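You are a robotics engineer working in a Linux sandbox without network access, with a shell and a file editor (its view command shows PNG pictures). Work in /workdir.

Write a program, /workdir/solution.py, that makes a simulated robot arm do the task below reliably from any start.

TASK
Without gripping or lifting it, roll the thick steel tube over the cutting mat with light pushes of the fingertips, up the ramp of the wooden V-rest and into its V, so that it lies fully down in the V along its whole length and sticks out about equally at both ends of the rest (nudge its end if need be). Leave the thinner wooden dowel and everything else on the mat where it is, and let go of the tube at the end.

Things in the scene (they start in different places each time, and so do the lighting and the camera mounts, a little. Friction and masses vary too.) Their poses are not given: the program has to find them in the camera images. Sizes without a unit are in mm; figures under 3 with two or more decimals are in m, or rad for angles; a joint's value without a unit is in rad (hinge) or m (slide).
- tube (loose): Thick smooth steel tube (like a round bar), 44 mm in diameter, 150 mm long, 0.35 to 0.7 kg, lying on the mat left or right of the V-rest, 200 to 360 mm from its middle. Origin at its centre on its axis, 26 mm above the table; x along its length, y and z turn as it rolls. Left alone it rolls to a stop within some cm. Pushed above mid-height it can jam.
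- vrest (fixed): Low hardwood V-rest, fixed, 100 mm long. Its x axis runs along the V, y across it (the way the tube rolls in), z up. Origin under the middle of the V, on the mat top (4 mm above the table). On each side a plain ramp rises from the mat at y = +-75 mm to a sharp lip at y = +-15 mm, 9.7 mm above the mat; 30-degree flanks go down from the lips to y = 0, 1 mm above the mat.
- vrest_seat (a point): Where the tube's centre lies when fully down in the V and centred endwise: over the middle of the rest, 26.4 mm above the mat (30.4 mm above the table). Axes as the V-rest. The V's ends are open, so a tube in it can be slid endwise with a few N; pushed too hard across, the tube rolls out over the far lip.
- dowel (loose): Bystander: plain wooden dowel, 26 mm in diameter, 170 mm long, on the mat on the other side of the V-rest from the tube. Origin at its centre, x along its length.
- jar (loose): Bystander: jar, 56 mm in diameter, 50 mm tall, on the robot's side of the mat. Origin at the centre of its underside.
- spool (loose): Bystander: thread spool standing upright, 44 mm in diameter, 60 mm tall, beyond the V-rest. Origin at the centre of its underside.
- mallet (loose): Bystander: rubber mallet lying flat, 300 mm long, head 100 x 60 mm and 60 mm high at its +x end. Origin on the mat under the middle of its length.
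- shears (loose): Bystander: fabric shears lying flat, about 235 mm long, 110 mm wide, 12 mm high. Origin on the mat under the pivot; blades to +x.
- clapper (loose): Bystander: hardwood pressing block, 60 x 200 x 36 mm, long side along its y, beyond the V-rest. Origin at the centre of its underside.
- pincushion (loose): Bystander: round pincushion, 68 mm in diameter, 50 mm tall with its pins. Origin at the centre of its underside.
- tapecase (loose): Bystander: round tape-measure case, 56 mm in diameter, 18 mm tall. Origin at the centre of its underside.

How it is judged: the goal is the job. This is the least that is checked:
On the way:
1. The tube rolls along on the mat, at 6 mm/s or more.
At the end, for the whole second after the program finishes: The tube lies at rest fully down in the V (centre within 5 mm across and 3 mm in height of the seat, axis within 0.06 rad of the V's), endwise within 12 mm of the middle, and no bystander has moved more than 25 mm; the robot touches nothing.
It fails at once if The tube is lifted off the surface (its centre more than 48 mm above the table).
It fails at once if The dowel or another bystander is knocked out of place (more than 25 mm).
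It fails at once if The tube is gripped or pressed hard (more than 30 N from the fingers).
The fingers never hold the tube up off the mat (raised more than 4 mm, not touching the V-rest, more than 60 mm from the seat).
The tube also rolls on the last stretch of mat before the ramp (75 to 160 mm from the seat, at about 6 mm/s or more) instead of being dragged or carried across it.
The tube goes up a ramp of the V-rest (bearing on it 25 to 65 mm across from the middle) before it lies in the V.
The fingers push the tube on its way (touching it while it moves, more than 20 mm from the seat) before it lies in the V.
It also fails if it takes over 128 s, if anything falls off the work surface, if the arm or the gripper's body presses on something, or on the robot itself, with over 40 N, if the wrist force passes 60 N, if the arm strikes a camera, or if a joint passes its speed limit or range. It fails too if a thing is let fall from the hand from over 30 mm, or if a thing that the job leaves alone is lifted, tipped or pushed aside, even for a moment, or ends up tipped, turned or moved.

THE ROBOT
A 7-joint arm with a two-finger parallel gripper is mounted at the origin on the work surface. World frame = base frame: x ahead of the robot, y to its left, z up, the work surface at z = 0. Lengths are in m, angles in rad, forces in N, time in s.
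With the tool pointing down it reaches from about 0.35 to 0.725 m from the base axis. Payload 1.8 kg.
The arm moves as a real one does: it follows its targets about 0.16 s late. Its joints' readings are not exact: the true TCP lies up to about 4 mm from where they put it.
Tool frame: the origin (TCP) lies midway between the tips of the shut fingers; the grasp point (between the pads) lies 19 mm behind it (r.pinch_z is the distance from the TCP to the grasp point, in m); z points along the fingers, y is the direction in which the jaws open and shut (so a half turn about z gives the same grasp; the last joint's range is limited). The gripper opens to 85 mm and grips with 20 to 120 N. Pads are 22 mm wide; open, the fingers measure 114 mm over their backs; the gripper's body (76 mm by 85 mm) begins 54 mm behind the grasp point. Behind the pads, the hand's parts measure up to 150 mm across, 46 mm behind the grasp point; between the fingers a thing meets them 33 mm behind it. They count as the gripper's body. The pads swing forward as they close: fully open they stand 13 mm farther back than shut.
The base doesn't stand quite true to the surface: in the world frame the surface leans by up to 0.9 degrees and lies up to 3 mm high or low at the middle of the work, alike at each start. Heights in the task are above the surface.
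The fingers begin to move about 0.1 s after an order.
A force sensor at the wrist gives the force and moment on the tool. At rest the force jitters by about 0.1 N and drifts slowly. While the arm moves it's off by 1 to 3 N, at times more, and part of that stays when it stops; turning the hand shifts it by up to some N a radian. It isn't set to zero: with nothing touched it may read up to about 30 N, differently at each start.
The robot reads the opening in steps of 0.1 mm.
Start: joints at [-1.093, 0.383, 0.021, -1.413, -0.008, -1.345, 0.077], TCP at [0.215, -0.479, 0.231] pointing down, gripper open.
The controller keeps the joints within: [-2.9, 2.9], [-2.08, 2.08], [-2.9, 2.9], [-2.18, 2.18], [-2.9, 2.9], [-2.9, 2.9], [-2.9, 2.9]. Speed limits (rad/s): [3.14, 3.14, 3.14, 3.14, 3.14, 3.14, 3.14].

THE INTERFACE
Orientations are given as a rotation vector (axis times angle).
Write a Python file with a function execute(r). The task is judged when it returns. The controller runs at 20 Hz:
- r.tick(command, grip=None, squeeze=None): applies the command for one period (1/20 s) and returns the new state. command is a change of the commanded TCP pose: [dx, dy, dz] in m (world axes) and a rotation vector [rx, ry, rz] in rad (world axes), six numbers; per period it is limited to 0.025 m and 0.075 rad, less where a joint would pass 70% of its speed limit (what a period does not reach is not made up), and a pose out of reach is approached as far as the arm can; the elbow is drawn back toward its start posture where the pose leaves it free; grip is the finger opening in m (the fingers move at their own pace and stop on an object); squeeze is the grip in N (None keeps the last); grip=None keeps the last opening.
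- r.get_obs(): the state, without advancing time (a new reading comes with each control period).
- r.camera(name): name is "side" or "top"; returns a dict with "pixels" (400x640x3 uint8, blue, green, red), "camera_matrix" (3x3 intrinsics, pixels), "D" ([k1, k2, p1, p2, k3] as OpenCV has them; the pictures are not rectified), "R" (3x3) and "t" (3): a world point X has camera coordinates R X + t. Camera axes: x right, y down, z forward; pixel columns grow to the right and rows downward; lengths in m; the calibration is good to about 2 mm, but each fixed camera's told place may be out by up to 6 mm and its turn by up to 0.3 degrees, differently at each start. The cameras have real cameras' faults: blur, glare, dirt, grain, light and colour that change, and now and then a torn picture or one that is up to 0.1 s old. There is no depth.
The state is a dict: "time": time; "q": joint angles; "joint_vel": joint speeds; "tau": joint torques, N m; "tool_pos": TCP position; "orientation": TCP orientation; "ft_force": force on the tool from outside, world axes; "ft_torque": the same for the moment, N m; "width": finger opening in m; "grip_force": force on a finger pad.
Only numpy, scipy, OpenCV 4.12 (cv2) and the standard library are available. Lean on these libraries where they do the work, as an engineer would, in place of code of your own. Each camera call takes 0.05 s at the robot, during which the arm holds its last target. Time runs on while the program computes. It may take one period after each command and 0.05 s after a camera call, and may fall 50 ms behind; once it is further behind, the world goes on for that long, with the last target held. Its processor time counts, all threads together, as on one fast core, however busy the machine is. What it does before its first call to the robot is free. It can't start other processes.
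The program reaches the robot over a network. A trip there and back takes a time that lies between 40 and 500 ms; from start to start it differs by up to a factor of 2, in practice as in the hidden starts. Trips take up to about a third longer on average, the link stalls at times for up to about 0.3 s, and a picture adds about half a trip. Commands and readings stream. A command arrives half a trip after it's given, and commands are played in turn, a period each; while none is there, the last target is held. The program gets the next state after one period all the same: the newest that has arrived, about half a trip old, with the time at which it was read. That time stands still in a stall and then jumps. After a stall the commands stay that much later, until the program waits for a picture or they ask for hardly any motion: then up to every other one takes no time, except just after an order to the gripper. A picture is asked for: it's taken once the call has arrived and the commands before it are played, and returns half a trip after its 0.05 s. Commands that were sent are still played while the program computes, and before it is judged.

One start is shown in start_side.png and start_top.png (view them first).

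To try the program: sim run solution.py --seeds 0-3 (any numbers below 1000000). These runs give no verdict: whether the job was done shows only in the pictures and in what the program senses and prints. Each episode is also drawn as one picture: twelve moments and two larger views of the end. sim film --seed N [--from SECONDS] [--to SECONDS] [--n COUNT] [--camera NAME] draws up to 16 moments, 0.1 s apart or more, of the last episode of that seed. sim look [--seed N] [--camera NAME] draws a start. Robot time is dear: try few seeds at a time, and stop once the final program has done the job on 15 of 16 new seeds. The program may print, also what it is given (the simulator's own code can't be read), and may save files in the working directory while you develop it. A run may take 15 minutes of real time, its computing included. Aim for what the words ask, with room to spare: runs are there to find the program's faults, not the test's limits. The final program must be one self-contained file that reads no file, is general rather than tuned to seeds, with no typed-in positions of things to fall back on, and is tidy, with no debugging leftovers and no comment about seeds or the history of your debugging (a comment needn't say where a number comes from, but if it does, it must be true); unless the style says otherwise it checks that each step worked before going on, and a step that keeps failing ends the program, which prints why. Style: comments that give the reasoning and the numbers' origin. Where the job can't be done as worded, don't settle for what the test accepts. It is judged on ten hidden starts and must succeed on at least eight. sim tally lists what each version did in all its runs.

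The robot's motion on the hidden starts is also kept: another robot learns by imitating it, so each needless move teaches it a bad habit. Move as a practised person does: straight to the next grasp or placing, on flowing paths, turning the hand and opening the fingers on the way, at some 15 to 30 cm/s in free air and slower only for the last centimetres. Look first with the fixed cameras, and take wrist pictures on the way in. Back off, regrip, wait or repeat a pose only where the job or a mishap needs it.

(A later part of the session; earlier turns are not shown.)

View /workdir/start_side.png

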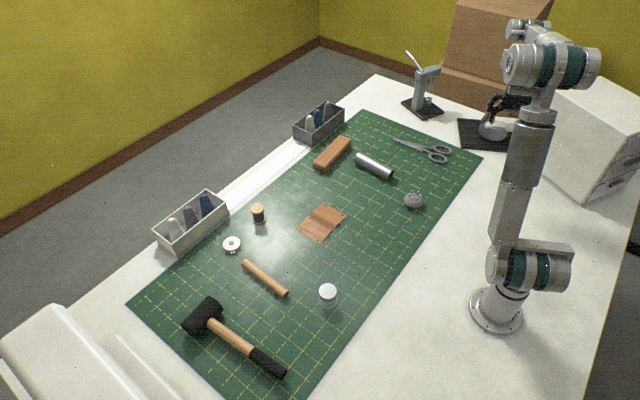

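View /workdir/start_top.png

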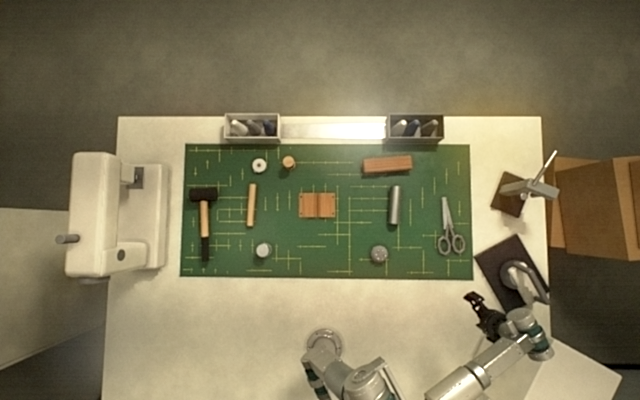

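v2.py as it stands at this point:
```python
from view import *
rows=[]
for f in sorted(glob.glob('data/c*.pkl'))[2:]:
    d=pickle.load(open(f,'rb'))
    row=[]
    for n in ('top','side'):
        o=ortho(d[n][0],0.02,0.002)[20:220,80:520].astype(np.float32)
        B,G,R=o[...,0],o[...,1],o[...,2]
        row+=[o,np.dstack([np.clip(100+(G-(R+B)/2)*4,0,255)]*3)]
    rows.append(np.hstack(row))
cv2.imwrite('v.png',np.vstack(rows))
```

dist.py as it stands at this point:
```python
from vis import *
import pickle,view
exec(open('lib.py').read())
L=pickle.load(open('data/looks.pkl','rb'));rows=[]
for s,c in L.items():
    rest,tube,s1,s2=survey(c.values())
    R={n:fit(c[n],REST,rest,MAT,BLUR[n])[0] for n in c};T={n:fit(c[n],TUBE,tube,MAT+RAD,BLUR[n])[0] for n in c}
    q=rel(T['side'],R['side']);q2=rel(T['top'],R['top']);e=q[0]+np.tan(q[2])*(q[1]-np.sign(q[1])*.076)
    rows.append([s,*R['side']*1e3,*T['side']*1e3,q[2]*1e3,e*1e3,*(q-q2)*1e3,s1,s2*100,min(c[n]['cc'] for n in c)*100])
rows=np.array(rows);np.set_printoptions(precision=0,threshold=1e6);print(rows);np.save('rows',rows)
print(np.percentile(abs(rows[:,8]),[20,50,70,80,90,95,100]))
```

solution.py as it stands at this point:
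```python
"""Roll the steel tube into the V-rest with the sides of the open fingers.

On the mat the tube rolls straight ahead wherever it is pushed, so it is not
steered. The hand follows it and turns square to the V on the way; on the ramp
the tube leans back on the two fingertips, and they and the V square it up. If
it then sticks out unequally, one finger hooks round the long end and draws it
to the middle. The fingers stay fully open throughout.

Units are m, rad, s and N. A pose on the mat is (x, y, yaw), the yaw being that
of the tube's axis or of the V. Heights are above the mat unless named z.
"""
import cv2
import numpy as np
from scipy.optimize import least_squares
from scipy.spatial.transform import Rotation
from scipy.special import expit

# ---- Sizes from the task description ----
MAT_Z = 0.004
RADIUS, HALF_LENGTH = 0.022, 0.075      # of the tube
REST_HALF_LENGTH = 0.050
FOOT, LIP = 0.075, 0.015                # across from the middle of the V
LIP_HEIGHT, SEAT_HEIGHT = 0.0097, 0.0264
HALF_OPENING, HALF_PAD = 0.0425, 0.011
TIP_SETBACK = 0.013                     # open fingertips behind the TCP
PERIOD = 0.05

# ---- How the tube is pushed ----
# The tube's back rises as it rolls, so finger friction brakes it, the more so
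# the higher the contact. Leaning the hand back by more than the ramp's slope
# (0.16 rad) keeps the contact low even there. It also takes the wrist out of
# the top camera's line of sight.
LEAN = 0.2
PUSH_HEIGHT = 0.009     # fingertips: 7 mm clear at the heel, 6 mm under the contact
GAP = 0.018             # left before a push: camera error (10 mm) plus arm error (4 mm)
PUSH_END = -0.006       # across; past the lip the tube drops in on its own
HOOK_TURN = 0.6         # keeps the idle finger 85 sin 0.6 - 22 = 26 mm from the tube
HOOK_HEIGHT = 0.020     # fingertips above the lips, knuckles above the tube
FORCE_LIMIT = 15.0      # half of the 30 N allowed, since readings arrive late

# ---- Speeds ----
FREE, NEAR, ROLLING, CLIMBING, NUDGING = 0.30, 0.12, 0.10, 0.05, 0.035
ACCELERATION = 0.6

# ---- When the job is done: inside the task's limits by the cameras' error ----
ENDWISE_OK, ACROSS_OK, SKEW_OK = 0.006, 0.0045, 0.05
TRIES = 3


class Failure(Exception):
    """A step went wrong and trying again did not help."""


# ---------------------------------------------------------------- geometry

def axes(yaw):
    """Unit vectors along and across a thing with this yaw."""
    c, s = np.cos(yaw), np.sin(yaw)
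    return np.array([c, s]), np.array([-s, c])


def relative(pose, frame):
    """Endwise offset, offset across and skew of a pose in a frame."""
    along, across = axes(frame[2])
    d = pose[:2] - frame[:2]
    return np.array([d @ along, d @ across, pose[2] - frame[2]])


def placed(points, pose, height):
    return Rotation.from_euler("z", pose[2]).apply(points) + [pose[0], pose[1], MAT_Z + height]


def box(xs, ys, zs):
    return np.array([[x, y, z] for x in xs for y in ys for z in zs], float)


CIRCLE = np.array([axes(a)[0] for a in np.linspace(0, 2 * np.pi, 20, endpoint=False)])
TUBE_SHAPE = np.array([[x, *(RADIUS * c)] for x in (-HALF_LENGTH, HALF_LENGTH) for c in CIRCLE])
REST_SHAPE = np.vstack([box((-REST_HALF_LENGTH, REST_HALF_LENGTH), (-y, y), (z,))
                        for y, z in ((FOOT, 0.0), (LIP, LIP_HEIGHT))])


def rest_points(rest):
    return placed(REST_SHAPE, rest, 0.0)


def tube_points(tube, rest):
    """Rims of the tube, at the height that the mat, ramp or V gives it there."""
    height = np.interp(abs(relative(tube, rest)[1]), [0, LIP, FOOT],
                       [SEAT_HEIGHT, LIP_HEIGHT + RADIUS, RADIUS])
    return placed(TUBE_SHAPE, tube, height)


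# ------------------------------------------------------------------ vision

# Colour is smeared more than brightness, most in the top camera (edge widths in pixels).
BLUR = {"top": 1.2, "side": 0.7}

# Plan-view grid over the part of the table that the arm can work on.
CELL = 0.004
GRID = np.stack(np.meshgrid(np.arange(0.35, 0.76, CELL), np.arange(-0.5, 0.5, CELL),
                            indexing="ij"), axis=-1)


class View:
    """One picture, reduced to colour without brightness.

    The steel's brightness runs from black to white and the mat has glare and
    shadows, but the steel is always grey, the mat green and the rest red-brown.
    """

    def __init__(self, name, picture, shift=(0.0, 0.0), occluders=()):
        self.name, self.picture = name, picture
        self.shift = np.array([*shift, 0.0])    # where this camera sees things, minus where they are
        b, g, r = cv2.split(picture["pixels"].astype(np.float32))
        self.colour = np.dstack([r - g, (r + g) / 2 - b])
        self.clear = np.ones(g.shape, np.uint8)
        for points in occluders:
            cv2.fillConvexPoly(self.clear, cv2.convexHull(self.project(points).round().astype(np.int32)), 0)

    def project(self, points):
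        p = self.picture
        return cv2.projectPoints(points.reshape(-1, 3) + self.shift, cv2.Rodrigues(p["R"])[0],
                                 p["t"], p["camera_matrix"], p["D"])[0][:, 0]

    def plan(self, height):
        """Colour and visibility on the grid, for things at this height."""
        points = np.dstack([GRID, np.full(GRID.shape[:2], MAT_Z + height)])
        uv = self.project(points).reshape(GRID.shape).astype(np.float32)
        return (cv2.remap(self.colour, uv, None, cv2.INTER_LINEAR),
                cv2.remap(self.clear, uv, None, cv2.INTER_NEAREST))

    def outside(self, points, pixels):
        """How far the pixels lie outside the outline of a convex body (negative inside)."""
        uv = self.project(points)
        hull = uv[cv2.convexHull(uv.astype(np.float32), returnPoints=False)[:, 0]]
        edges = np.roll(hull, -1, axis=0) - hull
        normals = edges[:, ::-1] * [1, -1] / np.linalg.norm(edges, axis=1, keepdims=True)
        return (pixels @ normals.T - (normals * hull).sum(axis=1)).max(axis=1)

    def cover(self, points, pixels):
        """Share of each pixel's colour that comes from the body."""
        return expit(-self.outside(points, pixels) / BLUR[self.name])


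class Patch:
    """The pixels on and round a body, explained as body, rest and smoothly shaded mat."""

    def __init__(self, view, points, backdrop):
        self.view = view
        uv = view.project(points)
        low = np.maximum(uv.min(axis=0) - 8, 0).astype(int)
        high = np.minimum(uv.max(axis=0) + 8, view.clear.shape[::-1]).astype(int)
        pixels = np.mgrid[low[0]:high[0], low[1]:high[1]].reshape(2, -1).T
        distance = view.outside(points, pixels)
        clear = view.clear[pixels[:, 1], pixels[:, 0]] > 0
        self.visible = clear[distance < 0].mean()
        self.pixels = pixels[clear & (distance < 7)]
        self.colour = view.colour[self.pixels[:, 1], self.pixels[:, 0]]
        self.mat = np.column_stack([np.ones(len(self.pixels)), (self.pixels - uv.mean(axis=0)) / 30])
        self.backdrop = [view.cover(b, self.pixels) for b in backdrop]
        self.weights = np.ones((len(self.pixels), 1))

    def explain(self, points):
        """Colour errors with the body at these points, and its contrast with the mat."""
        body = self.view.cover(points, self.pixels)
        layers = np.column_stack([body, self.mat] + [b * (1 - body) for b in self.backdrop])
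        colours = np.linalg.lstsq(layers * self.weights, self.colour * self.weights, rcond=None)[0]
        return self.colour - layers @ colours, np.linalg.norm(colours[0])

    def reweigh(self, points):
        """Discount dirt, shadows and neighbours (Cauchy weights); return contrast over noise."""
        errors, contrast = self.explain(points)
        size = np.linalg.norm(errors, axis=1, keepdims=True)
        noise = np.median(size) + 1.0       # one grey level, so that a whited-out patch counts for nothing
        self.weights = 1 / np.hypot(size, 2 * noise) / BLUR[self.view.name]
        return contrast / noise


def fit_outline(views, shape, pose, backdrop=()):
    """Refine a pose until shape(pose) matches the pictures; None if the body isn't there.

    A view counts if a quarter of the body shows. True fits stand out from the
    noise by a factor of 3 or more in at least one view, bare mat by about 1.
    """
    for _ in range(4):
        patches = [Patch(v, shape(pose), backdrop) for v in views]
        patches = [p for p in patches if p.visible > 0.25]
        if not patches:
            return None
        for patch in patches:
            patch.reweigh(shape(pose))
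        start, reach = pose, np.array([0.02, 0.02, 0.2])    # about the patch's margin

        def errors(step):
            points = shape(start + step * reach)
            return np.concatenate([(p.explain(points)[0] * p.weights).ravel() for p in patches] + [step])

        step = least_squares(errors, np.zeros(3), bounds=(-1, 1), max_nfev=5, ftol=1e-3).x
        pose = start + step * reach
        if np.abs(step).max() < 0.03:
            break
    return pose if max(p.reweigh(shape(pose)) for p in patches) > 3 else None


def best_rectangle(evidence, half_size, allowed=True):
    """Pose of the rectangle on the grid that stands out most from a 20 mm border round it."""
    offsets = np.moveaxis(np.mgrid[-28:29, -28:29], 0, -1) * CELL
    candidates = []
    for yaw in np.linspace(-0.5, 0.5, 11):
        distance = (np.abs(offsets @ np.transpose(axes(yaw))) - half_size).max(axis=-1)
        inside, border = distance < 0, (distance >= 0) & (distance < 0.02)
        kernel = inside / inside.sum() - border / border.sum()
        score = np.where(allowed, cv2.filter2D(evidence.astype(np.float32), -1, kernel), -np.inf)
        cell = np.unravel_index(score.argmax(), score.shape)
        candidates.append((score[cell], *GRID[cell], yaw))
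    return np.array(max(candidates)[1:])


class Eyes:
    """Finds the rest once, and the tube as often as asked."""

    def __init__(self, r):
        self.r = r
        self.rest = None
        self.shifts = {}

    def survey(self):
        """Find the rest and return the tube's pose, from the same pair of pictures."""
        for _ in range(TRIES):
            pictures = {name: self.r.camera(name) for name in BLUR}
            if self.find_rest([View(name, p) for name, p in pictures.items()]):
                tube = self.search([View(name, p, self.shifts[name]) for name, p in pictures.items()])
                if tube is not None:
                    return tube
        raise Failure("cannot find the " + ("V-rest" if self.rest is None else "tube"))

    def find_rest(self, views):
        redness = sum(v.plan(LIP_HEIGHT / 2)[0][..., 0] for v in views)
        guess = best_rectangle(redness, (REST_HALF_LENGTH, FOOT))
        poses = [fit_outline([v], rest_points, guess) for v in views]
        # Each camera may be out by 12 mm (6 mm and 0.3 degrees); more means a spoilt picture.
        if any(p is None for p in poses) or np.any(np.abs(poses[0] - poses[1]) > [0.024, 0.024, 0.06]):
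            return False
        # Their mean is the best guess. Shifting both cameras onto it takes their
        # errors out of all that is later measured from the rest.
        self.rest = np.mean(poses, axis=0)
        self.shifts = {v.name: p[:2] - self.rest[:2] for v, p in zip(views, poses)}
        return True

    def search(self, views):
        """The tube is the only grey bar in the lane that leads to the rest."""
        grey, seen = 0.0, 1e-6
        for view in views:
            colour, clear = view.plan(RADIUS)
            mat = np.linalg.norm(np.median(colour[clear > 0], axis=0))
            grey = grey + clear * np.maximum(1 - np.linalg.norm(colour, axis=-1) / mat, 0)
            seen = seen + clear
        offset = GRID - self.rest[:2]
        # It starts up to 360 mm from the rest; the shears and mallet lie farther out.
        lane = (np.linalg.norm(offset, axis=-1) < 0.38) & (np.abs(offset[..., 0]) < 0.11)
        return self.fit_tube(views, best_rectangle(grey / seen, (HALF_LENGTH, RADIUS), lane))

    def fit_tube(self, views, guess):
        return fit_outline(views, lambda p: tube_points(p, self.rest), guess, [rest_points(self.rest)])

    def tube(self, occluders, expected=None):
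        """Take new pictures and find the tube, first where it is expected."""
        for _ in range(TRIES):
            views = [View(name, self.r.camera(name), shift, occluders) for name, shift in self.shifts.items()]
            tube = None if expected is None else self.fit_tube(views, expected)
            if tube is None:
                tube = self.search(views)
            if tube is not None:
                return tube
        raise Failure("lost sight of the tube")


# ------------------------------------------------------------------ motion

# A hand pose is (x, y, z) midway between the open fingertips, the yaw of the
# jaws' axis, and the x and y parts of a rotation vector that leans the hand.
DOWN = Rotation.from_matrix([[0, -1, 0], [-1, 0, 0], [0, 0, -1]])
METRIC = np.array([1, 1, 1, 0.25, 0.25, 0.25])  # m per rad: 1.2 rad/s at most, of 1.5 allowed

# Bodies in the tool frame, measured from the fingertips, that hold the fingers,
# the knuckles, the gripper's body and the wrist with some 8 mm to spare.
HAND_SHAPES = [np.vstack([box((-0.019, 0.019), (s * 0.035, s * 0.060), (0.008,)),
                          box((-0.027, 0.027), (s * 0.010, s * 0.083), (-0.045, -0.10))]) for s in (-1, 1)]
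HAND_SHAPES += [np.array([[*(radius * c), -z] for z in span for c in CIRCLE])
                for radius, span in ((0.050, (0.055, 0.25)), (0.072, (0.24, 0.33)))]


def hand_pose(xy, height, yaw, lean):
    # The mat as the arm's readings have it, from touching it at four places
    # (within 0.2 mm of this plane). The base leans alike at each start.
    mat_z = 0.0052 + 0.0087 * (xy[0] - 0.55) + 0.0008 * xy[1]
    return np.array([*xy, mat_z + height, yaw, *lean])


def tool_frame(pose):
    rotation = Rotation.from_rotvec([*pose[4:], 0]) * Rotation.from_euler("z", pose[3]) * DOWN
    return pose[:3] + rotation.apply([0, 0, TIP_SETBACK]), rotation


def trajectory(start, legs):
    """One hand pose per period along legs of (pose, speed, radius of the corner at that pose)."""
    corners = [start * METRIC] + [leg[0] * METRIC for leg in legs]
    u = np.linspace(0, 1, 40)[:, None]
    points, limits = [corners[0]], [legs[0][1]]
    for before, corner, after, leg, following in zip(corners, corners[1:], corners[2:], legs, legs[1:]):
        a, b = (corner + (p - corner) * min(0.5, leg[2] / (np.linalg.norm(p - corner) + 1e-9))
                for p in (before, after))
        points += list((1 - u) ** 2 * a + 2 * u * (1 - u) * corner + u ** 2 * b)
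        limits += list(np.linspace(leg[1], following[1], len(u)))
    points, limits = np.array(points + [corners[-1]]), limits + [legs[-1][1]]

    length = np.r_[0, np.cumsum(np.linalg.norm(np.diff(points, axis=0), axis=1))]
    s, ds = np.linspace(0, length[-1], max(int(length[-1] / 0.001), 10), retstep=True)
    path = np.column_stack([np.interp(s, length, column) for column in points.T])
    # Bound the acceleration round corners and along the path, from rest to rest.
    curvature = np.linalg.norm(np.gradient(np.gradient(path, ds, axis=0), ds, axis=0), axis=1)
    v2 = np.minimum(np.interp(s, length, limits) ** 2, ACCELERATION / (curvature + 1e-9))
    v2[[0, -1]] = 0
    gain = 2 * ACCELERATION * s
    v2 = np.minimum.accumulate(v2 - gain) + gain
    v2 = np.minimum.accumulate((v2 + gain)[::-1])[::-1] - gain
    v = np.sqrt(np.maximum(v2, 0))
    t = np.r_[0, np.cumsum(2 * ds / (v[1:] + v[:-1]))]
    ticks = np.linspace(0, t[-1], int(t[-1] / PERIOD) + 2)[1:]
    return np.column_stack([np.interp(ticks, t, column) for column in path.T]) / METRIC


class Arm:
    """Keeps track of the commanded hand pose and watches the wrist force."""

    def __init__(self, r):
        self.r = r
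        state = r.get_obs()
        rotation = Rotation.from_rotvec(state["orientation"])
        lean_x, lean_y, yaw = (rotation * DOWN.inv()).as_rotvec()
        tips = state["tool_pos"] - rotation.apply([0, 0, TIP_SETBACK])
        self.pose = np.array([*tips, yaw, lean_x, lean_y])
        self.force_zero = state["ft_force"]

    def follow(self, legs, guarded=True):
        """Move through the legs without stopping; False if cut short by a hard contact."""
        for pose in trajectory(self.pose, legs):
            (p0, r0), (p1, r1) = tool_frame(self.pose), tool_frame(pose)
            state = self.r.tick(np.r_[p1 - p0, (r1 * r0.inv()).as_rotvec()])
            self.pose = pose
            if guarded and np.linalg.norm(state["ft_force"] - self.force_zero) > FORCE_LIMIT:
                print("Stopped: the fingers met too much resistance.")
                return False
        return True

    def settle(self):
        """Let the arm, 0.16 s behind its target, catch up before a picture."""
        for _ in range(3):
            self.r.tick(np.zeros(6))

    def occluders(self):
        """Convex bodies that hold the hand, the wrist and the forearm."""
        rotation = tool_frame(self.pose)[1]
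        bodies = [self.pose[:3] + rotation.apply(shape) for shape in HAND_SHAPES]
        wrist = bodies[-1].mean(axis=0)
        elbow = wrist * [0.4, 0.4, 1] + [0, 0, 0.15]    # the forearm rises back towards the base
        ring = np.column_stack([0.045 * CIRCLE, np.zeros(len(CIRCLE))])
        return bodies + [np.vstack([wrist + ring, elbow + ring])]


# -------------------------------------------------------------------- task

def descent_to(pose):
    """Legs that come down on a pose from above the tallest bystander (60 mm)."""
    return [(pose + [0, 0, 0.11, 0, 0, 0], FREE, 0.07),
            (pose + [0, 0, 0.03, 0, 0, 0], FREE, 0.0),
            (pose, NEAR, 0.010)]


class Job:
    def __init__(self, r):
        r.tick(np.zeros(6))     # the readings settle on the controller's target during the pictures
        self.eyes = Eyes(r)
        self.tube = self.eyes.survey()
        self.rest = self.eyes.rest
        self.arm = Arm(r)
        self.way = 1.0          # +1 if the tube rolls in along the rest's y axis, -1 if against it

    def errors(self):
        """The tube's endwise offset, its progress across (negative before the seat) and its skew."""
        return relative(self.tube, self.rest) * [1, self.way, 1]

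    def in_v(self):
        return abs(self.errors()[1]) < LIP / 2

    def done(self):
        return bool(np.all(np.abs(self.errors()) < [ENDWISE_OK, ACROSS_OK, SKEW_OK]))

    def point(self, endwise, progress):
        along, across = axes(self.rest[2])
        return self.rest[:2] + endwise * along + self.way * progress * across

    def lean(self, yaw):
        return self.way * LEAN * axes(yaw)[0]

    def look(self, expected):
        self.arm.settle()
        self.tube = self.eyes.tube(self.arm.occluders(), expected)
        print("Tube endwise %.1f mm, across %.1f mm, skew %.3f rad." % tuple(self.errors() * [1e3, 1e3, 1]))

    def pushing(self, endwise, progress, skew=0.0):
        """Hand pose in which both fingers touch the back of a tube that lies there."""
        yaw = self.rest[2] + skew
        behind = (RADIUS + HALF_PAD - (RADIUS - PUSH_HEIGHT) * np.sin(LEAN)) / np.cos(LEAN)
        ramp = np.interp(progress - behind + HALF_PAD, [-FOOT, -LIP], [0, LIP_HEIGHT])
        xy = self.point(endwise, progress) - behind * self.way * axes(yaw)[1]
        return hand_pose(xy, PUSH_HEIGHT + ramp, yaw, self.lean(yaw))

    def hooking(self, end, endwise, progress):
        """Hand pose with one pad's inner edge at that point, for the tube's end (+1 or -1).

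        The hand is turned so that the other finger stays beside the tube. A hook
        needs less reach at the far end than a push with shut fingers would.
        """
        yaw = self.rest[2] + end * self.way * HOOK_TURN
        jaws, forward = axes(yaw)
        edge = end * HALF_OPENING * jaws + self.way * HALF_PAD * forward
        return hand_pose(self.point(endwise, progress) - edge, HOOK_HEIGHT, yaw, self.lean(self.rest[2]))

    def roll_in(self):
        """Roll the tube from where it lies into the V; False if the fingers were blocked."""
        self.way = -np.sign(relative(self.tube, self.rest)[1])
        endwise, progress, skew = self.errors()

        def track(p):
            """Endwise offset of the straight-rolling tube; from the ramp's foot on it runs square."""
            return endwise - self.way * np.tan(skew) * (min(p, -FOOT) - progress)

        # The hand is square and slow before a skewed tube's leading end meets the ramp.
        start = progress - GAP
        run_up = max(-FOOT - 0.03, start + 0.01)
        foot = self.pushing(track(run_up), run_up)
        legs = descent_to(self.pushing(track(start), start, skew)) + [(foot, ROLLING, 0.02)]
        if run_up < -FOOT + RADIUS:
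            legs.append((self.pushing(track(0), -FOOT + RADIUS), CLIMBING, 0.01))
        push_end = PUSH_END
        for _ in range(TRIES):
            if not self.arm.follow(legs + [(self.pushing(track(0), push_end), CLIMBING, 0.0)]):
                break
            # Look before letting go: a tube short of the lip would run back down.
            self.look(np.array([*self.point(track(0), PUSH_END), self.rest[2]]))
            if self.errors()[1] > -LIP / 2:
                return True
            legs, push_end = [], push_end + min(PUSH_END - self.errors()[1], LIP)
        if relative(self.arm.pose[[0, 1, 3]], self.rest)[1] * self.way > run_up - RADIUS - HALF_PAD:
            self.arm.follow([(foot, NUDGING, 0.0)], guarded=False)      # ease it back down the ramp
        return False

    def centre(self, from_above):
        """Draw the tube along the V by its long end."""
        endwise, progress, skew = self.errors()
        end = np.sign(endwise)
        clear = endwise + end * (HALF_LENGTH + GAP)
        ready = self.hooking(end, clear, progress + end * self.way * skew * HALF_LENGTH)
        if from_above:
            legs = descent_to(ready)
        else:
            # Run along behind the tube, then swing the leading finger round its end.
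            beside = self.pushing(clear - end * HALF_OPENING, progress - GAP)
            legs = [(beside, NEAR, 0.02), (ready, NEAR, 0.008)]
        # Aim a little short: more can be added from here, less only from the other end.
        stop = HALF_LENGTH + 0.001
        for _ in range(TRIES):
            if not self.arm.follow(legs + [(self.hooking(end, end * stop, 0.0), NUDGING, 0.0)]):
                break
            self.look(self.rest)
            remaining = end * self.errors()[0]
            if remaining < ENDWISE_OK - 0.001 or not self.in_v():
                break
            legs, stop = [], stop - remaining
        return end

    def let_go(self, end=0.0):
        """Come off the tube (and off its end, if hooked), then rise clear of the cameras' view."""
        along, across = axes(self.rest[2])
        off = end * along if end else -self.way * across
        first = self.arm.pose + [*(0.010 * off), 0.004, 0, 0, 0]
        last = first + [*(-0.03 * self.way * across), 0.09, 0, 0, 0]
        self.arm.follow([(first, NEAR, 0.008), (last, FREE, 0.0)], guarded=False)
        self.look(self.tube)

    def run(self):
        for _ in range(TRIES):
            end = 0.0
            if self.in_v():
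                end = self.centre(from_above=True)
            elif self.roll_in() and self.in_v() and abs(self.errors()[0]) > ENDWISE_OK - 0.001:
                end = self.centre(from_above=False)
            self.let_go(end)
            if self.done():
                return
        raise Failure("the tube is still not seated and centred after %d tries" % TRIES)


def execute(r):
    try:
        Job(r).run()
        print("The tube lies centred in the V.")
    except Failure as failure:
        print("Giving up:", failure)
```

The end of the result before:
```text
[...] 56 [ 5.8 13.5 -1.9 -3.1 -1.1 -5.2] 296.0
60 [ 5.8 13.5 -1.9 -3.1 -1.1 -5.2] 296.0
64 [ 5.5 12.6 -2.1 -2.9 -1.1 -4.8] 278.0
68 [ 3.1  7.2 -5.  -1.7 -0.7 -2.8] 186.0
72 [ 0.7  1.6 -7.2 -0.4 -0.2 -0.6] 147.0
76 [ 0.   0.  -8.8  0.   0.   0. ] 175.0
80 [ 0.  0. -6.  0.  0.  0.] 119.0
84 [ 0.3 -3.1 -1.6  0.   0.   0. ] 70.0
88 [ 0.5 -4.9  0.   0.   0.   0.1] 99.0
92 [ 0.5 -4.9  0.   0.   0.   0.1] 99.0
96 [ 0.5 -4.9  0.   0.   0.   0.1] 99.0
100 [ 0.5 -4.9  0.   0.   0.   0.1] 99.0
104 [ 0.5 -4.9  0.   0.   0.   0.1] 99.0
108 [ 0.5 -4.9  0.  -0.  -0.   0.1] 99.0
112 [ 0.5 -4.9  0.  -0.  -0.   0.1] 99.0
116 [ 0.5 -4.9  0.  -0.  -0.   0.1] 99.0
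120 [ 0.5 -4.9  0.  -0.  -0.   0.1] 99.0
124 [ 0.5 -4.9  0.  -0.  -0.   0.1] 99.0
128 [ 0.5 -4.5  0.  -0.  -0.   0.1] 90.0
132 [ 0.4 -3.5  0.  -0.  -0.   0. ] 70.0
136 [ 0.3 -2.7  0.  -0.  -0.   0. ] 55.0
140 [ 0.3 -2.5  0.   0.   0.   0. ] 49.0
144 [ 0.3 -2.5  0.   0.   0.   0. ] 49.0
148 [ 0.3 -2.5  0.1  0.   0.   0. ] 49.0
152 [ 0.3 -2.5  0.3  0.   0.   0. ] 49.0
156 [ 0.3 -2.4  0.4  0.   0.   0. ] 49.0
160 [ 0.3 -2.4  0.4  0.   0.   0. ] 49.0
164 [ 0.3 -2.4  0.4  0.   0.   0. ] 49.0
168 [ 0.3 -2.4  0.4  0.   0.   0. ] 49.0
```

```bash
cd /workdir; sed -i 's/^HOOK_HEIGHT = 0.020/HOOK_HEIGHT = 0.018/' solution.py; cat > ov.py <<'E'
from solution import *
import pickle,sys,glob,os
np.set_printoptions(precision=1,suppress=True,linewidth=200)
rows=[]
for f in sorted(glob.glob('data/r_*.pkl'),key=os.path.getmtime)[-int(sys.argv[1]):]:
    log,pics,L,rest,shifts,way=pickle.load(open(f,'rb'));row=[];print(f)
    al,ac=axes(rest[2]);f0=log[0][1]['ft_force']
    P=np.array([[way*(o['tool_pos'][:2]-rest[:2])@ac*1e3+28.5,o['tool_pos'][2]*1e3,way*(o['ft_force']-f0)[:2]@ac,(o['ft_force']-f0)[2],o['time']] for c,o in log if o['time']<pics[2][2]['time']])
    P=P[(P[:,1]<15)&(P[:,0]>-130)]
    if len(sys.argv)>2:print(P[::2,[0,2,3]].T)
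    for k,occ,tube,e in L[1:4]:
        for n,p,o in pics[k-2:k]:
            v=View(n,p,shifts[n],occ);uv=v.project(tube_points(tube,rest));c=(uv.mean(0)-50).astype(int)
            one=fit_outline([v],lambda q:tube_points(q,rest),tube,[rest_points(rest)]);pt=Patch(v,tube_points(tube,rest),[rest_points(rest)])
            print('  ',n,'vis %.2f'%pt.visible,None if one is None else (relative(one,rest)*[1e3,1e3*way,1e3],round(pt.reweigh(tube_points(tube,rest)),1)))
            im=cv2.resize(p['pixels'][c[1]:c[1]+100,c[0]:c[0]+100],None,fx=3.2,fy=3.2,interpolation=cv2.INTER_CUBIC)
            m=cv2.resize(v.clear[c[1]:c[1]+100,c[0]:c[0]+100],None,fx=3.2,fy=3.2)
            cv2.drawContours(im,cv2.findContours(1-m,1,1)[0],-1,(0,255,255))
            cv2.polylines(im,[cv2.convexHull(((uv-c+.5)*3.2-.5).round().astype(np.int32))],True,(255,0,255));row.append(im)
    while len(row)<6:row.append(np.zeros((320,320,3),np.uint8))
    rows.append(np.hstack(row))
cv2.imwrite('v.png',np.vstack(rows))
E
cat solution.py wrap.py > t.py; sim run t.py --seeds 3; sim run t.py --seeds 5; python3 ov.py 2 f
```

View /workdir/v.png

```text
seed 3: ran (17.23 s, 0.28 s of it while the program computed)
  peaks (forces smoothed over 0.04 s; joint_speed as a share of its limit): {'wrist_N': 3.59, 'joint_speed': 0.39}
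  printed:
    rest [ 0.548 -0.03   0.03 ] tube [ 0.588 -0.312 -0.085] skew -0.11 pred 56 shift [-1.3 -0. ]
    Tube endwise 47.2 mm, across -1.9 mm, skew -0.003 rad.
       t 8.2583
    Tube endwise 5.7 mm, across -1.3 mm, skew -0.022 rad.
       t 12.7833
    Tube endwise -2.3 mm, across -1.1 mm, skew -0.018 rad.
       t 13.95
    Tube endwise -3.4 mm, across -1.0 mm, skew -0.008 rad.
       t 15.825
    The tube lies centred in the V.
    cmd-read [ 4.7  0.8 -0.2]
seed 3 drawn, picture: /workdir/pics/film_12_3.png
1 run
seed 5: ran (18.67 s, 0.15 s of it while the program computed)
  peaks (forces smoothed over 0.04 s; joint_speed as a share of its limit): {'wrist_N': 3.73, 'joint_speed': 0.36}
  printed:
    rest [ 0.59   0.031 -0.092] tube [ 0.546  0.271 -0.119] skew -0.03 pred -70 shift [-0.9  0.5]
    Tube endwise -73.5 mm, across 2.9 mm, skew 0.071 rad.
       t 9.1167
    Tube endwise -6.6 mm, across -0.5 mm, skew -0.035 rad.
       t 14.2917
    Tube endwise -2.1 mm, across -0.4 mm, skew -0.027 rad.
       t 15.475
    Tube endwise 0.8 mm, across 1.9 mm, skew -0.041 rad.
       t 17.275
    The tube lies centred in the V.
    cmd-read [ 5.   2.7 -0.1]
seed 5 drawn, picture: /workdir/pics/film_13_5.png
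1 run
data/r_548_030.pkl
[[-124.  -113.4 -105.7  -99.8  -93.2  -87.9  -83.   -79.7  -78.8  -76.2  -75.3  -66.9  -60.8  -53.9  -44.6  -38.2  -33.8  -29.5  -24.3  -20. ]
 [  -0.7   -0.7   -0.6    0.    -0.1   -0.3   -0.6   -1.    -1.4   -0.4   -2.8   -2.9   -2.8   -2.9   -1.9   -1.8   -2.7   -3.7   -3.3   -2.9]
 [   0.5   -0.8    0.1    0.3   -0.2    0.     0.3   -0.2    0.4   -0.4   -0.5    0.1    0.6    1.2    0.1    0.1    0.7    0.6    0.7    0.7]]
   top vis 0.67 (array([46. , -0. , 32.2]), np.float64(7.7))
   side vis 0.77 (array([ 47.1,  -2.1, -11. ]), np.float64(5.0))
   top vis 0.69 (array([-3.7, -2.4, 27.1]), np.float64(7.4))
   side vis 0.84 (array([  7.4,  -1.2, -26.5]), np.float64(4.8))
   top vis 0.71 (array([-9.6, -3.2, 26.3]), np.float64(6.7))
   side vis 0.85 (array([ -2. ,  -1. , -21.2]), np.float64(5.0))
data/r_590_031.pkl
[[-126.9 -119.1 -109.9 -101.9  -93.5  -85.2  -81.4  -76.8  -74.6  -73.3  -68.3  -60.   -52.6  -47.4  -43.4  -38.3  -33.3  -28.1  -23.   -18.1  -11. ]
 [  -0.8    0.2   -1.1   -0.8   -0.    -0.    -0.8   -0.1   -2.3   -3.6   -3.    -2.3   -0.9   -1.9   -2.6   -2.6   -2.3   -1.9   -2.3   -2.5   -0.1]
 [  -0.4   -0.6   -0.1   -0.2   -0.5   -0.7   -0.6   -0.1    0.4    0.4    0.6    0.5    0.1    0.3    0.9    0.3    0.2    0.3    0.2    0.3   -0.8]]
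   top vis 0.79 (array([-73.7,   3. ,  73.3]), np.float64(5.6))
   side vis 0.18 None
   top vis 0.66 (array([ -6.8,  -0.5, -34.1]), np.float64(7.6))
   side vis 0.00 None
   top vis 0.66 (array([ -2.2,  -0.4, -28.3]), np.float64(8.0))
   side vis 0.00 None
```

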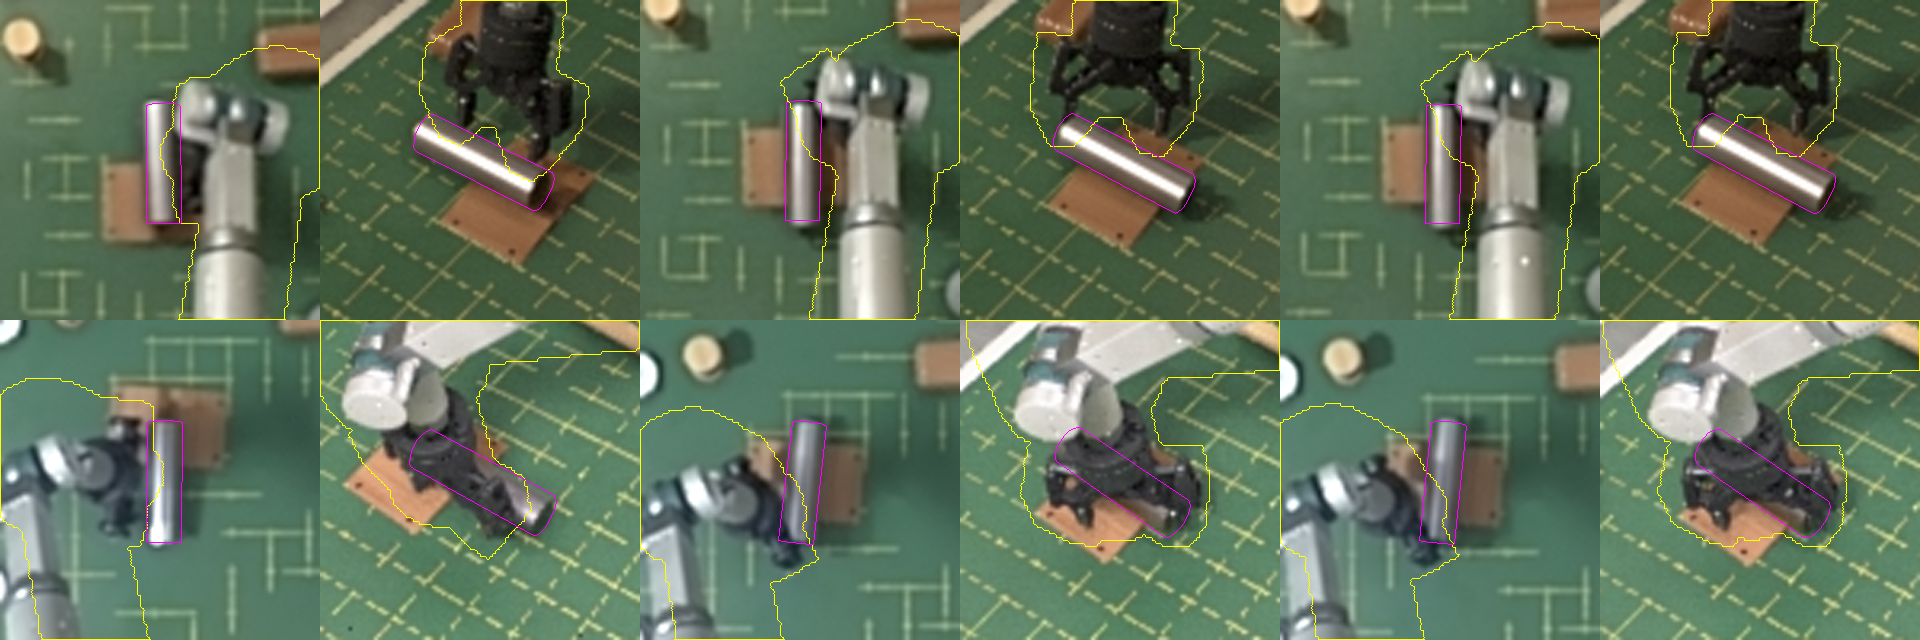

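```bash
cd /workdir; python3 - <<'E'
import pickle,numpy as np
np.set_printoptions(precision=2,suppress=True,linewidth=160)
for f in('data/r_548_030.pkl','data/r_590_031.pkl'):
    log,pics=pickle.load(open(f,'rb'))[:2]
    cs=np.cumsum([c[:3] for c,o in log],0)+[.215,-.479,.231]
    for n,p,o in pics:
        k=np.searchsorted([l[1]['time'] for l in log],o['time']-1e-3)-1
        print(n,o['time'],o['tool_pos']*1e3,(o['tool_pos']-cs[max(k,0)])*1e3)
    for (c,o),s in list(zip(log,cs))[:14]:print(o['time'],o['tool_pos']*1e3,s*1e3)
E
python3 - <<'E'
import re
s=open('/workdir/solution.py').read()
a=s.index('    def outside(self');b=s.index('def fit_outline')
s=s[:a]+'''    def outside(self, points, pixels):
        """How far the pixels lie outside the outline of a convex body (negative inside)."""
        uv = self.project(points)
        hull = uv[cv2.convexHull(uv.astype(np.float32), returnPoints=False)[:, 0]]
        edges = np.roll(hull, -1, axis=0) - hull
        normals = edges[:, ::-1] * [1, -1] / np.linalg.norm(edges, axis=1, keepdims=True)
        return (pixels @ normals.T - (normals * hull).sum(axis=1)).max(axis=-1)

    def cover(self, points, pixels):
        """Share of each pixel that the body covers, with an edge about a pixel wide."""
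        return expit(-self.outside(points, pixels) / 0.45)


class Patch:
    """The colours on and round a body, explained as body, backdrop and mat.

    Each material's colour is taken to grow linearly with the pixel's brightness,
    so that a shadow on the mat is not mistaken for grey steel.
    """

    def __init__(self, view, points, backdrop):
        self.view = view
        uv = view.project(points)
        low = np.maximum(uv.min(axis=0) - 10, 0).astype(int)
        high = np.minimum(uv.max(axis=0) + 10, view.clear.shape[::-1]).astype(int)
        window = np.s_[low[1]:high[1], low[0]:high[0]]
        self.pixels = np.dstack(np.mgrid[window][::-1])
        distance, clear = view.outside(points, self.pixels), view.clear[window] > 0
        self.visible = clear[distance < 0].mean()
        self.used = clear & (distance < 7)
        self.colour, self.brightness = view.colour[window][self.used], view.brightness[window]
        self.glare = (self.pixels[self.used] - uv.mean(axis=0)) / 30     # a slope across the patch
        self.backdrop = np.zeros(clear.shape) if backdrop is None else view.cover(backdrop, self.pixels)
        self.weights = np.ones((len(self.colour), 1))

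    def explain(self, points):
        """Colour errors with the body at these points, and its contrast with the mat."""
        body = self.view.cover(points, self.pixels)
        shares = np.dstack([body, (1 - body) * (1 - self.backdrop), (1 - body) * self.backdrop])
        shading = (self.brightness - self.brightness.mean())[..., None] / 100
        layers = cv2.GaussianBlur(np.dstack([shares, shares * shading]), (0, 0), BLUR[self.view.name])
        layers = np.column_stack([layers[self.used], self.glare])
        colours = np.linalg.lstsq(layers * self.weights, self.colour * self.weights, rcond=1e-3)[0]
        return self.colour - layers @ colours, np.linalg.norm(colours[0] - colours[1])

    def reweigh(self, points):
        """Discount dirt and neighbours (Cauchy weights); return contrast over noise."""
        errors, contrast = self.explain(points)
        size = np.linalg.norm(errors, axis=1, keepdims=True)
        noise = np.median(size) + 1.0       # one grey level, so that a whited-out patch counts for nothing
        self.weights = 1 / np.hypot(size, 2 * noise) / BLUR[self.view.name]
        return contrast / noise


'''+s[b:]
s=s.replace("pose, backdrop=()):","pose, backdrop=None):").replace("[rest_points(self.rest)])","rest_points(self.rest))")
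s=s.replace("        self.clear = np.ones(g","        self.brightness = 0.114 * b + 0.587 * g + 0.299 * r\n        self.clear = np.ones(g")
s=s.replace('BLUR = {"top": 1.2, "side": 0.7}','BLUR = {"top": 1.8, "side": 0.9}')
open('/workdir/solution.py','w').write(s)
E
sed -i 's/\[rest_points(rest)\]/rest_points(rest)/g' ov.py; python3 ov.py 2
cat > blur.py <<'E'
import solution as S,pickle,glob,numpy as np
from solution import *
D=[pickle.load(open(f,'rb')) for f in sorted(glob.glob('data/c*.pkl'))]
for d in D:
    class R:
        def camera(s,n): return d[n][0]
    e=Eyes(R());d['t']=e.survey();d['e']=e
for n in('top','side'):
  for b in(.6,.9,1.2,1.5,1.8,2.2,2.6,3):
    S.BLUR[n]=b;o=[]
    for d in D:
        v=View(n,d[n][0],d['e'].shifts[n]);rest=d['e'].rest
        for sh,p in((rest_points,rest),(lambda q:tube_points(q,rest),d['t'])):
            p=fit_outline([v],sh,p);o.append(np.linalg.norm(Patch(v,sh(p),None).explain(sh(p))[0],axis=1).mean())
    print(n,b,np.mean(o[::2]),np.mean(o[1::2]))
E
python3 blur.py
```

```text
top 0.3083 [ 220.05 -477.58  231.01] [5.05 1.42 0.01]
side 0.6667 [ 220.12 -477.55  230.99] [ 5.12  1.45 -0.01]
top 7.8167 [600.79 -57.76   9.91] [1.1  6.31 0.1 ]
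side 8.2 [600.26 -60.69  10.01] [0.57 3.38 0.2 ]
top 12.35 [591.4  -60.68  11.12] [ 0.54 -0.31  0.3 ]
side 12.7333 [591.26 -60.66  11.11] [ 0.39 -0.29  0.29]
top 13.5667 [585.6  -60.79  11.05] [ 0.39 -0.25  0.28]
side 13.95 [585.55 -60.78  11.04] [ 0.34 -0.24  0.28]
top 15.4417 [596.43 -88.35 104.18] [ 0.33  1.88 -0.59]
side 15.825 [596.5  -89.6  104.95] [0.4  0.63 0.18]
0.0 [ 220.31 -477.21  230.77] [ 215. -479.  231.]
0.9083 [ 220.28 -477.45  230.97] [ 215.74 -478.76  230.76]
0.95 [ 220.37 -477.41  230.96] [ 217.57 -478.16  230.16]
1.0 [ 220.22 -477.49  230.98] [ 220.78 -477.11  229.1 ]
1.0417 [ 220.15 -477.53  230.99] [ 225.27 -475.65  227.62]
1.0833 [ 220.26 -477.47  230.97] [ 231.05 -473.76  225.72]
1.1417 [ 220.34 -477.42  230.97] [ 238.11 -471.46  223.4 ]
1.2 [ 220.18 -477.51  230.99] [ 246.45 -468.73  220.66]
1.25 [ 220.19 -477.51  230.99] [ 256.08 -465.59  217.49]
1.3 [ 220.73 -477.36  231.11] [ 266.99 -462.03  213.91]
1.35 [ 221.71 -477.21  231.35] [ 279.18 -458.04  209.9 ]
1.3917 [ 222.61 -476.98  230.96] [ 292.05 -453.84  205.67]
1.4417 [ 225.08 -476.02  229.62] [ 304.92 -449.64  201.44]
1.5083 [ 233.01 -472.7   226.83] [ 317.8  -445.44  197.22]
top 0.3 [ 220.06 -477.57  231.01] [5.06 1.43 0.01]
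side 0.6417 [ 220.19 -477.5   230.98] [ 5.19  1.5  -0.02]
top 8.7667 [518.44  69.76   9.56] [ 0.53 -0.46  0.32]
side 9.1167 [518.21  69.8    9.57] [ 0.3  -0.42  0.33]
top 13.9667 [540.58  62.63  10.79] [ 0.43 -1.55  0.27]
side 14.2917 [540.73  63.13  10.85] [ 0.58 -1.05  0.33]
top 15.05 [546.66  65.49  10.7 ] [-0.05  1.92  0.13]
side 15.475 [546.81  65.47  10.73] [0.09 1.89 0.15]
top 16.9333 [539.54  94.04 104.09] [ 0.02 -0.33 -0.49]
side 17.275 [539.9   93.2  104.63] [ 0.38 -1.17  0.06]
0.0 [ 220.31 -477.21  230.77] [ 215. -479.  231.]
0.8333 [ 220.17 -477.52  230.99] [ 215.32 -478.22  230.88]
0.8833 [ 220.19 -477.51  230.99] [ 216.11 -476.33  230.6 ]
0.9333 [ 220.35 -477.42  230.96] [ 217.51 -472.98  230.1 ]
0.9917 [ 220.25 -477.47  230.98] [ 219.45 -468.31  229.39]
1.025 [ 220.16 -477.53  230.99] [ 221.96 -462.29  228.49]
1.075 [ 220.26 -477.46  231.13] [ 225.02 -454.95  227.38]
1.1417 [ 220.33 -477.37  231.75] [ 228.64 -446.26  226.08]
1.1833 [ 220.26 -477.63  232.49] [ 232.82 -436.24  224.57]
1.2417 [ 219.64 -475.93  232.53] [ 237.55 -424.88  222.87]
1.2917 [ 219.23 -472.65  231.62] [ 242.84 -412.19  220.96]
1.3417 [ 218.44 -469.07  230.86] [ 248.43 -398.77  218.94]
1.3917 [ 221.72 -462.34  229.68] [ 254.02 -385.34  216.92]
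1.425 [ 224.51 -457.3   228.82] [ 259.62 -371.92  214.91]
data/r_548_030.pkl
   top vis 0.67 (array([49.6,  0.1, 52.9]), np.float64(8.4))
   side vis 0.77 (array([49.4, -2.2,  7.3]), np.float64(6.6))
   top vis 0.69 (array([ 0.2, -0.6, 12.6]), np.float64(12.7))
   side vis 0.84 (array([  9.1,  -1.8, -18.8]), np.float64(7.2))
   top vis 0.71 (array([-6. , -1.2,  0.3]), np.float64(14.4))
   side vis 0.85 (array([ -0.1,  -1.7, -14.2]), np.float64(7.1))
data/r_590_031.pkl
   top vis 0.79 (array([-76. ,   0.3,  75.4]), np.float64(7.5))
   side vis 0.18 None
   top vis 0.66 (array([ -7.5,  -1.1, -37. ]), np.float64(10.5))
   side vis 0.00 None
   top vis 0.66 (array([ -1.6,  -0.8, -26.3]), np.float64(10.6))
   side vis 0.00 None
top 0.6 6.980526112542296 3.251268281232055
top 0.9 6.210138794679298 3.0820370415661307
top 1.2 5.397042116683242 2.936959814365021
top 1.5 4.598271195750237 2.814208730379665
top 1.8 3.8785900566183926 2.7222925180675093
top 2.2 3.1597100144795838 2.6367766433821878
top 2.6 2.8899437954311917 2.532441637877503
top 3 3.0965506212181793 2.4972115558477137
side 0.6 3.928803185148639 3.972984947648922
side 0.9 3.149118341593011 3.8377136962499634
side 1.2 2.9877722371537496 3.8238933593162807
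side 1.5 3.4790905200193616 3.8734729956683975
side 1.8 4.300782383089658 3.95453581325597
side 2.2 5.535239181179687 4.085149764680469
side 2.6 6.731453899074485 4.227471912677617
side 3 7.827094425345136 4.377970853644749
```

```bash
cd /workdir; sed -i 's/BLUR = {"top": 1.8, "side": 0.9}/BLUR = {"top": 2.5, "side": 1.1}/' solution.py; python3 ov.py 2
cat > ends.py <<'E'
import solution as S,pickle,numpy as np,sys
from solution import *
np.set_printoptions(precision=1,suppress=True,linewidth=160)
L=pickle.load(open('data/looks.pkl','rb'))
for n in('top','side'):
    o=[];bad=[]
    for s,c in L.items():
        if c[n]['cc']<.985:continue
        v=View(n,c[n]);e=Eyes(None)
        e.rest=fit_outline([v],rest_points,best_rectangle(v.plan(.005)[0][...,0],(.05,.075)))
        t=None if e.rest is None else e.search([v])
        if t is None or abs(t[2])>.2 or abs(t[0]-.57)>.05 or abs(abs(t[1])-.28)>.05: bad.append((s,t));continue
        row=[s]
        for end in(1,-1):
            w=View(n,c[n],occluders=[placed(box((end*.045,end*.13),(-.05,.05),(0,)),t,.022)])
            q=e.fit_tube([w],t);row+=[np.nan]*3 if q is None else list(relative(q,t)*1e3)
        row.append(Patch(v,tube_points(t,e.rest),None).reweigh(tube_points(t,e.rest)))
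        o.append(row)
    o=np.array(o);print(n,len(o),bad);print(np.nanmean(o,0),np.nanstd(o,0),np.nanmax(abs(o),0),np.isnan(o).sum(0),np.sort(o[:,-1])[:8],sep='\n')
E
python3 ends.py
```

```text
data/r_548_030.pkl
   top vis 0.67 (array([49. ,  0.9, 32.7]), np.float64(7.8))
   side vis 0.77 (array([49.1, -2.1,  9.7]), np.float64(6.7))
   top vis 0.69 (array([-0.3, -0.5, 13.9]), np.float64(14.8))
   side vis 0.84 (array([  8.7,  -1.8, -18.5]), np.float64(7.2))
   top vis 0.71 (array([-6.3, -1.1, -4.9]), np.float64(15.3))
   side vis 0.85 (array([ -0.6,  -1.6, -14.3]), np.float64(6.9))
data/r_590_031.pkl
   top vis 0.79 (array([-75.9,  -0.7,  65.8]), np.float64(8.9))
   side vis 0.18 None
   top vis 0.66 (array([ -6.2,  -1.3, -36.2]), np.float64(13.4))
   side vis 0.00 None
   top vis 0.66 (array([ -0.4,  -1. , -25.4]), np.float64(12.6))
   side vis 0.00 None
top 86 [(48, array([0.6, 0.4, 0. ])), (65, array([ 0.6,  0.3, -0.3]))]
[52.5 -2.7  0.   2.2  3.3 -0.1 -1.9  8.4]
[28.8  4.2  0.9 15.4  3.1  1.  19.9  2.1]
[103.   18.9   3.   76.1  22.8   4.  125.8  13.7]
[0 0 0 0 0 0 0 0]
[3.7 3.9 4.  4.1 4.9 4.9 4.9 5.4]
side 87 [(14, None), (33, array([ 0.5, -0.3, -0.2])), (38, None), (39, None), (58, None), (61, array([0.6, 0.4, 0.2])), (65, None), (69, None), (78, None), (87, None)]
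[54.4  0.7 -0.1  1.9 -0.   0.   1.9  5.2]
[29.3  3.1  1.9 12.1  2.6  0.6 11.9  1.2]
[103.   11.2  16.2  62.4  16.1   3.9  72.9   8.1]
[0 1 1 1 1 1 1 0]
[2.8 2.8 3.  3.1 3.1 3.2 3.4 3.4]
```

```bash
cd /workdir; python3 - <<'E'
s=open('/workdir/solution.py').read()
s=s.replace('''def best_rectangle(''','''STATIONS = np.arange(-0.1, 0.1005, 0.001)    # along the tube, to 25 mm past its ends


def unrolled(view, tube, rest):
    """The picture of the tube's surface, stations down and 100 degrees of its girth across.

    Also returns which stations are in clear view.
    """
    centre = tube_points(tube, rest).mean(axis=0)
    along, across = (np.r_[a, 0] for a in axes(tube[2]))
    eye = -view.picture["R"].T @ view.picture["t"] - centre
    angles = np.arctan2(eye[2], eye @ across) + np.linspace(-0.87, 0.87, 15)
    girth = RADIUS * (np.outer(np.cos(angles), across) + np.outer(np.sin(angles), [0, 0, 1]))
    points = centre + STATIONS[:, None, None] * along + girth
    uv = view.project(points).reshape(len(STATIONS), -1, 2).astype(np.float32)
    return (cv2.remap(view.picture["pixels"], uv, None, cv2.INTER_CUBIC).astype(float),
            cv2.remap(view.clear, uv, None, cv2.INTER_NEAREST).mean(axis=1) > 0.7)


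def streak_turn(view, tube, rest):
    """Turn that lines the tube up with its streaks of light and shade; None if too little shows."""
    shown = unrolled(view, tube, rest)[1] & (np.abs(STATIONS) < HALF_LENGTH - 0.01)
    if shown.sum() < 60:
        return None
    pivot = STATIONS[shown].mean() * axes(tube[2])[0]
    turns = np.linspace(-0.1, 0.1, 21)
    smear = []
    for turn in turns:
        pose = tube + [*(pivot - STATIONS[shown].mean() * axes(tube[2] + turn)[0]), turn]
        grey = unrolled(view, pose, rest)[0][shown].sum(axis=-1)
        grey = (grey - grey.mean(axis=1, keepdims=True)) / (grey.std(axis=1, keepdims=True) + 1)
        smear.append(grey.var(axis=0).mean())
    return turns[np.argmin(smear)]


def rim_shifts(view, tube, rest):
    """For each end in view, how far along the tube its rim lies from where the pose has it.

    The surface looks alike all along the tube, so the rim is where the picture
    departs most steeply from the stretch just inside it.
    """
    image, clear = unrolled(view, tube, rest)
    shifts = []
    for end in (1, -1):
        beyond = end * STATIONS - HALF_LENGTH
        near = np.abs(beyond) < 0.018
        if clear[near].all():
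            inside = np.median(image[(beyond > -0.025) & (beyond < -0.012)], axis=0)
            slope = end * np.gradient(np.linalg.norm(image - inside, axis=-1).mean(axis=1))
            slope = gaussian_filter1d(slope, 1.5) * np.exp(-0.5 * (beyond / 0.015) ** 2)
            shifts.append(end * beyond[near][slope[near].argmax()])
    return shifts


def sharpened(views, tube, rest):
    """Improve a colour fit with the brightness, which is much sharper."""
    turns = [t for t in (streak_turn(v, tube, rest) for v in views) if t is not None]
    tube = tube + [0, 0, np.mean(turns) if turns else 0]
    shifts = [s for v in views for s in rim_shifts(v, tube, rest)]
    return tube + [*(np.median(shifts or [0]) * axes(tube[2])[0]), 0]


def best_rectangle(''',1)
s=s.replace("from scipy.optimize","from scipy.ndimage import gaussian_filter1d\nfrom scipy.optimize")
s=s.replace("for p in patches) > 3 else","for p in patches) > 2 else")
open('/workdir/solution.py','w').write(s)
E
cat > ends.py <<'E'
import solution as S,pickle,numpy as np,sys,time
from solution import *
np.set_printoptions(precision=1,suppress=True,linewidth=160)
L=pickle.load(open('data/looks.pkl','rb'));K={}
for n in('top','side'):
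    o=[];bad=[];false=[]
    for s,c in L.items():
        if c[n]['cc']<.985:continue
        v=View(n,c[n]);e=Eyes(None)
        e.rest=fit_outline([v],rest_points,best_rectangle(v.plan(.005)[0][...,0],(.05,.075)))
        t=None if e.rest is None else e.search([v])
        if t is None or abs(t[2])>.2 or abs(t[0]-.57)>.05 or abs(abs(t[1])-.28)>.05: bad.append((s,None if t is None else t*1e3));continue
        sh=lambda q:tube_points(q,e.rest)
        for g in(e.rest,e.rest+[0,.13,0]):
            false.append(fit_outline([v],sh,g,rest_points(e.rest)) is not None)
        t0=time.process_time();t2=sharpened([v],t,e.rest);dt=time.process_time()-t0;r=rim_shifts(v,t2,e.rest)
        row=[s,(r[0]-r[1])*1e3,*relative(t2,t)[[0,2]]*1e3];K[n,s]=(t[2]-e.rest[2],t2[2]-e.rest[2])
        for end in(1,-1):
            w=View(n,c[n],occluders=[placed(box((end*.045,end*.13),(-.05,.05),(0,)),t,.022)])
            q=fit_outline([w],sh,t,rest_points(e.rest));row+=[np.nan]*2 if q is None else list(relative(sharpened([w],q,e.rest),t2)[[0,2]]*1e3)
        o.append(row)
    o=np.array(o);print(n,len(o),bad,dt,np.reshape(false,(-1,2)).sum(0));print(np.nanmean(o,0),np.nanstd(o,0),np.nanmax(abs(o),0),np.isnan(o).sum(0),sep='\n');print(o[(abs(o[:,[1,4,6]])>6).any(1)])
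d=np.array([np.subtract(K['top',s],K['side',s]) for s in L if('top',s) in K and ('side',s) in K])*1e3;print(d.mean(0),d.std(0),np.median(abs(d),0))
E
python3 ends.py
```

```text
top 86 [(48, array([585.9, 379.7,  13.4])), (65, array([ 602.5,  302.4, -258.2]))] 0.030091221000006385 [86  8]
[ 52.5   3.    0.  -13.8  -1.6   0.4   2.1  -0.4]
[28.8  2.4  3.8 21.6  1.5 10.1  3.3  7.1]
[103.    9.   16.5  80.    5.6  79.1  29.7  35.8]
[0 0 0 0 0 0 0 0]
[[ 16.    6.    0.  -70.   -3.2  -9.7   3.7   0.8]
 [ 19.    6.    0.5   0.   -2.7  -2.8   2.8  -4.1]
 [ 23.    6.    5.  -20.   -3.2  -0.7   2.7   8.3]
 [ 24.   -8.   -3.   30.    4.3  -6.3  -4.   -9.5]
 [ 29.    7.   11.  -30.   -3.2   6.1   4.1  -0.2]
 [ 51.    2.   -5.  -20.   -0.9  -5.6  29.7   5.9]
 [ 53.    9.    0.5 -10.   -5.2  -1.1   4.2   5.5]
 [ 56.    6.   -1.5 -30.   -2.9   4.2   2.8  -2. ]
 [ 78.    8.   -1.  -20.   -3.8  -4.    3.4   1.2]
 [ 82.    8.    1.5 -10.   -5.6  -4.7   4.8   0. ]
 [ 88.    3.   16.5 -30.    3.4  -5.9   6.3   1.6]
 [ 95.    8.    1.    0.   -5.1   7.1   4.2   5.8]
 [ 98.    6.    0.5 -30.   -3.6  -2.8   3.7  -0.4]]
side 88 [(14, None), (33, array([ 518.2, -276.1, -198. ])), (38, None), (39, None), (58, array([635.9, 260.5, -42.6])), (61, array([581.9, 361.4, 244.4])), (69, None), (78, None), (87, None)] 0.03150628199999517 [87  4]
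[ 54.6   2.   -2.1 -22.4  -1.   -0.2   1.2   2.2]
[29.2  2.8  2.2 17.1  1.5  5.3  2.9 15.2]
[103.   14.   11.  100.    6.8  18.6  24.  137.7]
[0 0 0 0 0 0 0 0]
[[  4.   12.   -2.  -20.   -5.9   0.7   6.    5. ]
 [  6.   12.   -1.  -40.   -6.  -10.2   6.5  -5.1]
 [ 63.   14.   -7.  -30.   -6.8  -0.5   6.8   3.1]
 [ 92.    6.   -2.5 -20.   -2.3  -4.3   2.3  -3. ]
 [103.    6.   -2.  -20.   -3.5  -1.7  24.   -0.8]]
[ 7.9 16.6] [29.7 22. ] [19.7 17.5]
```

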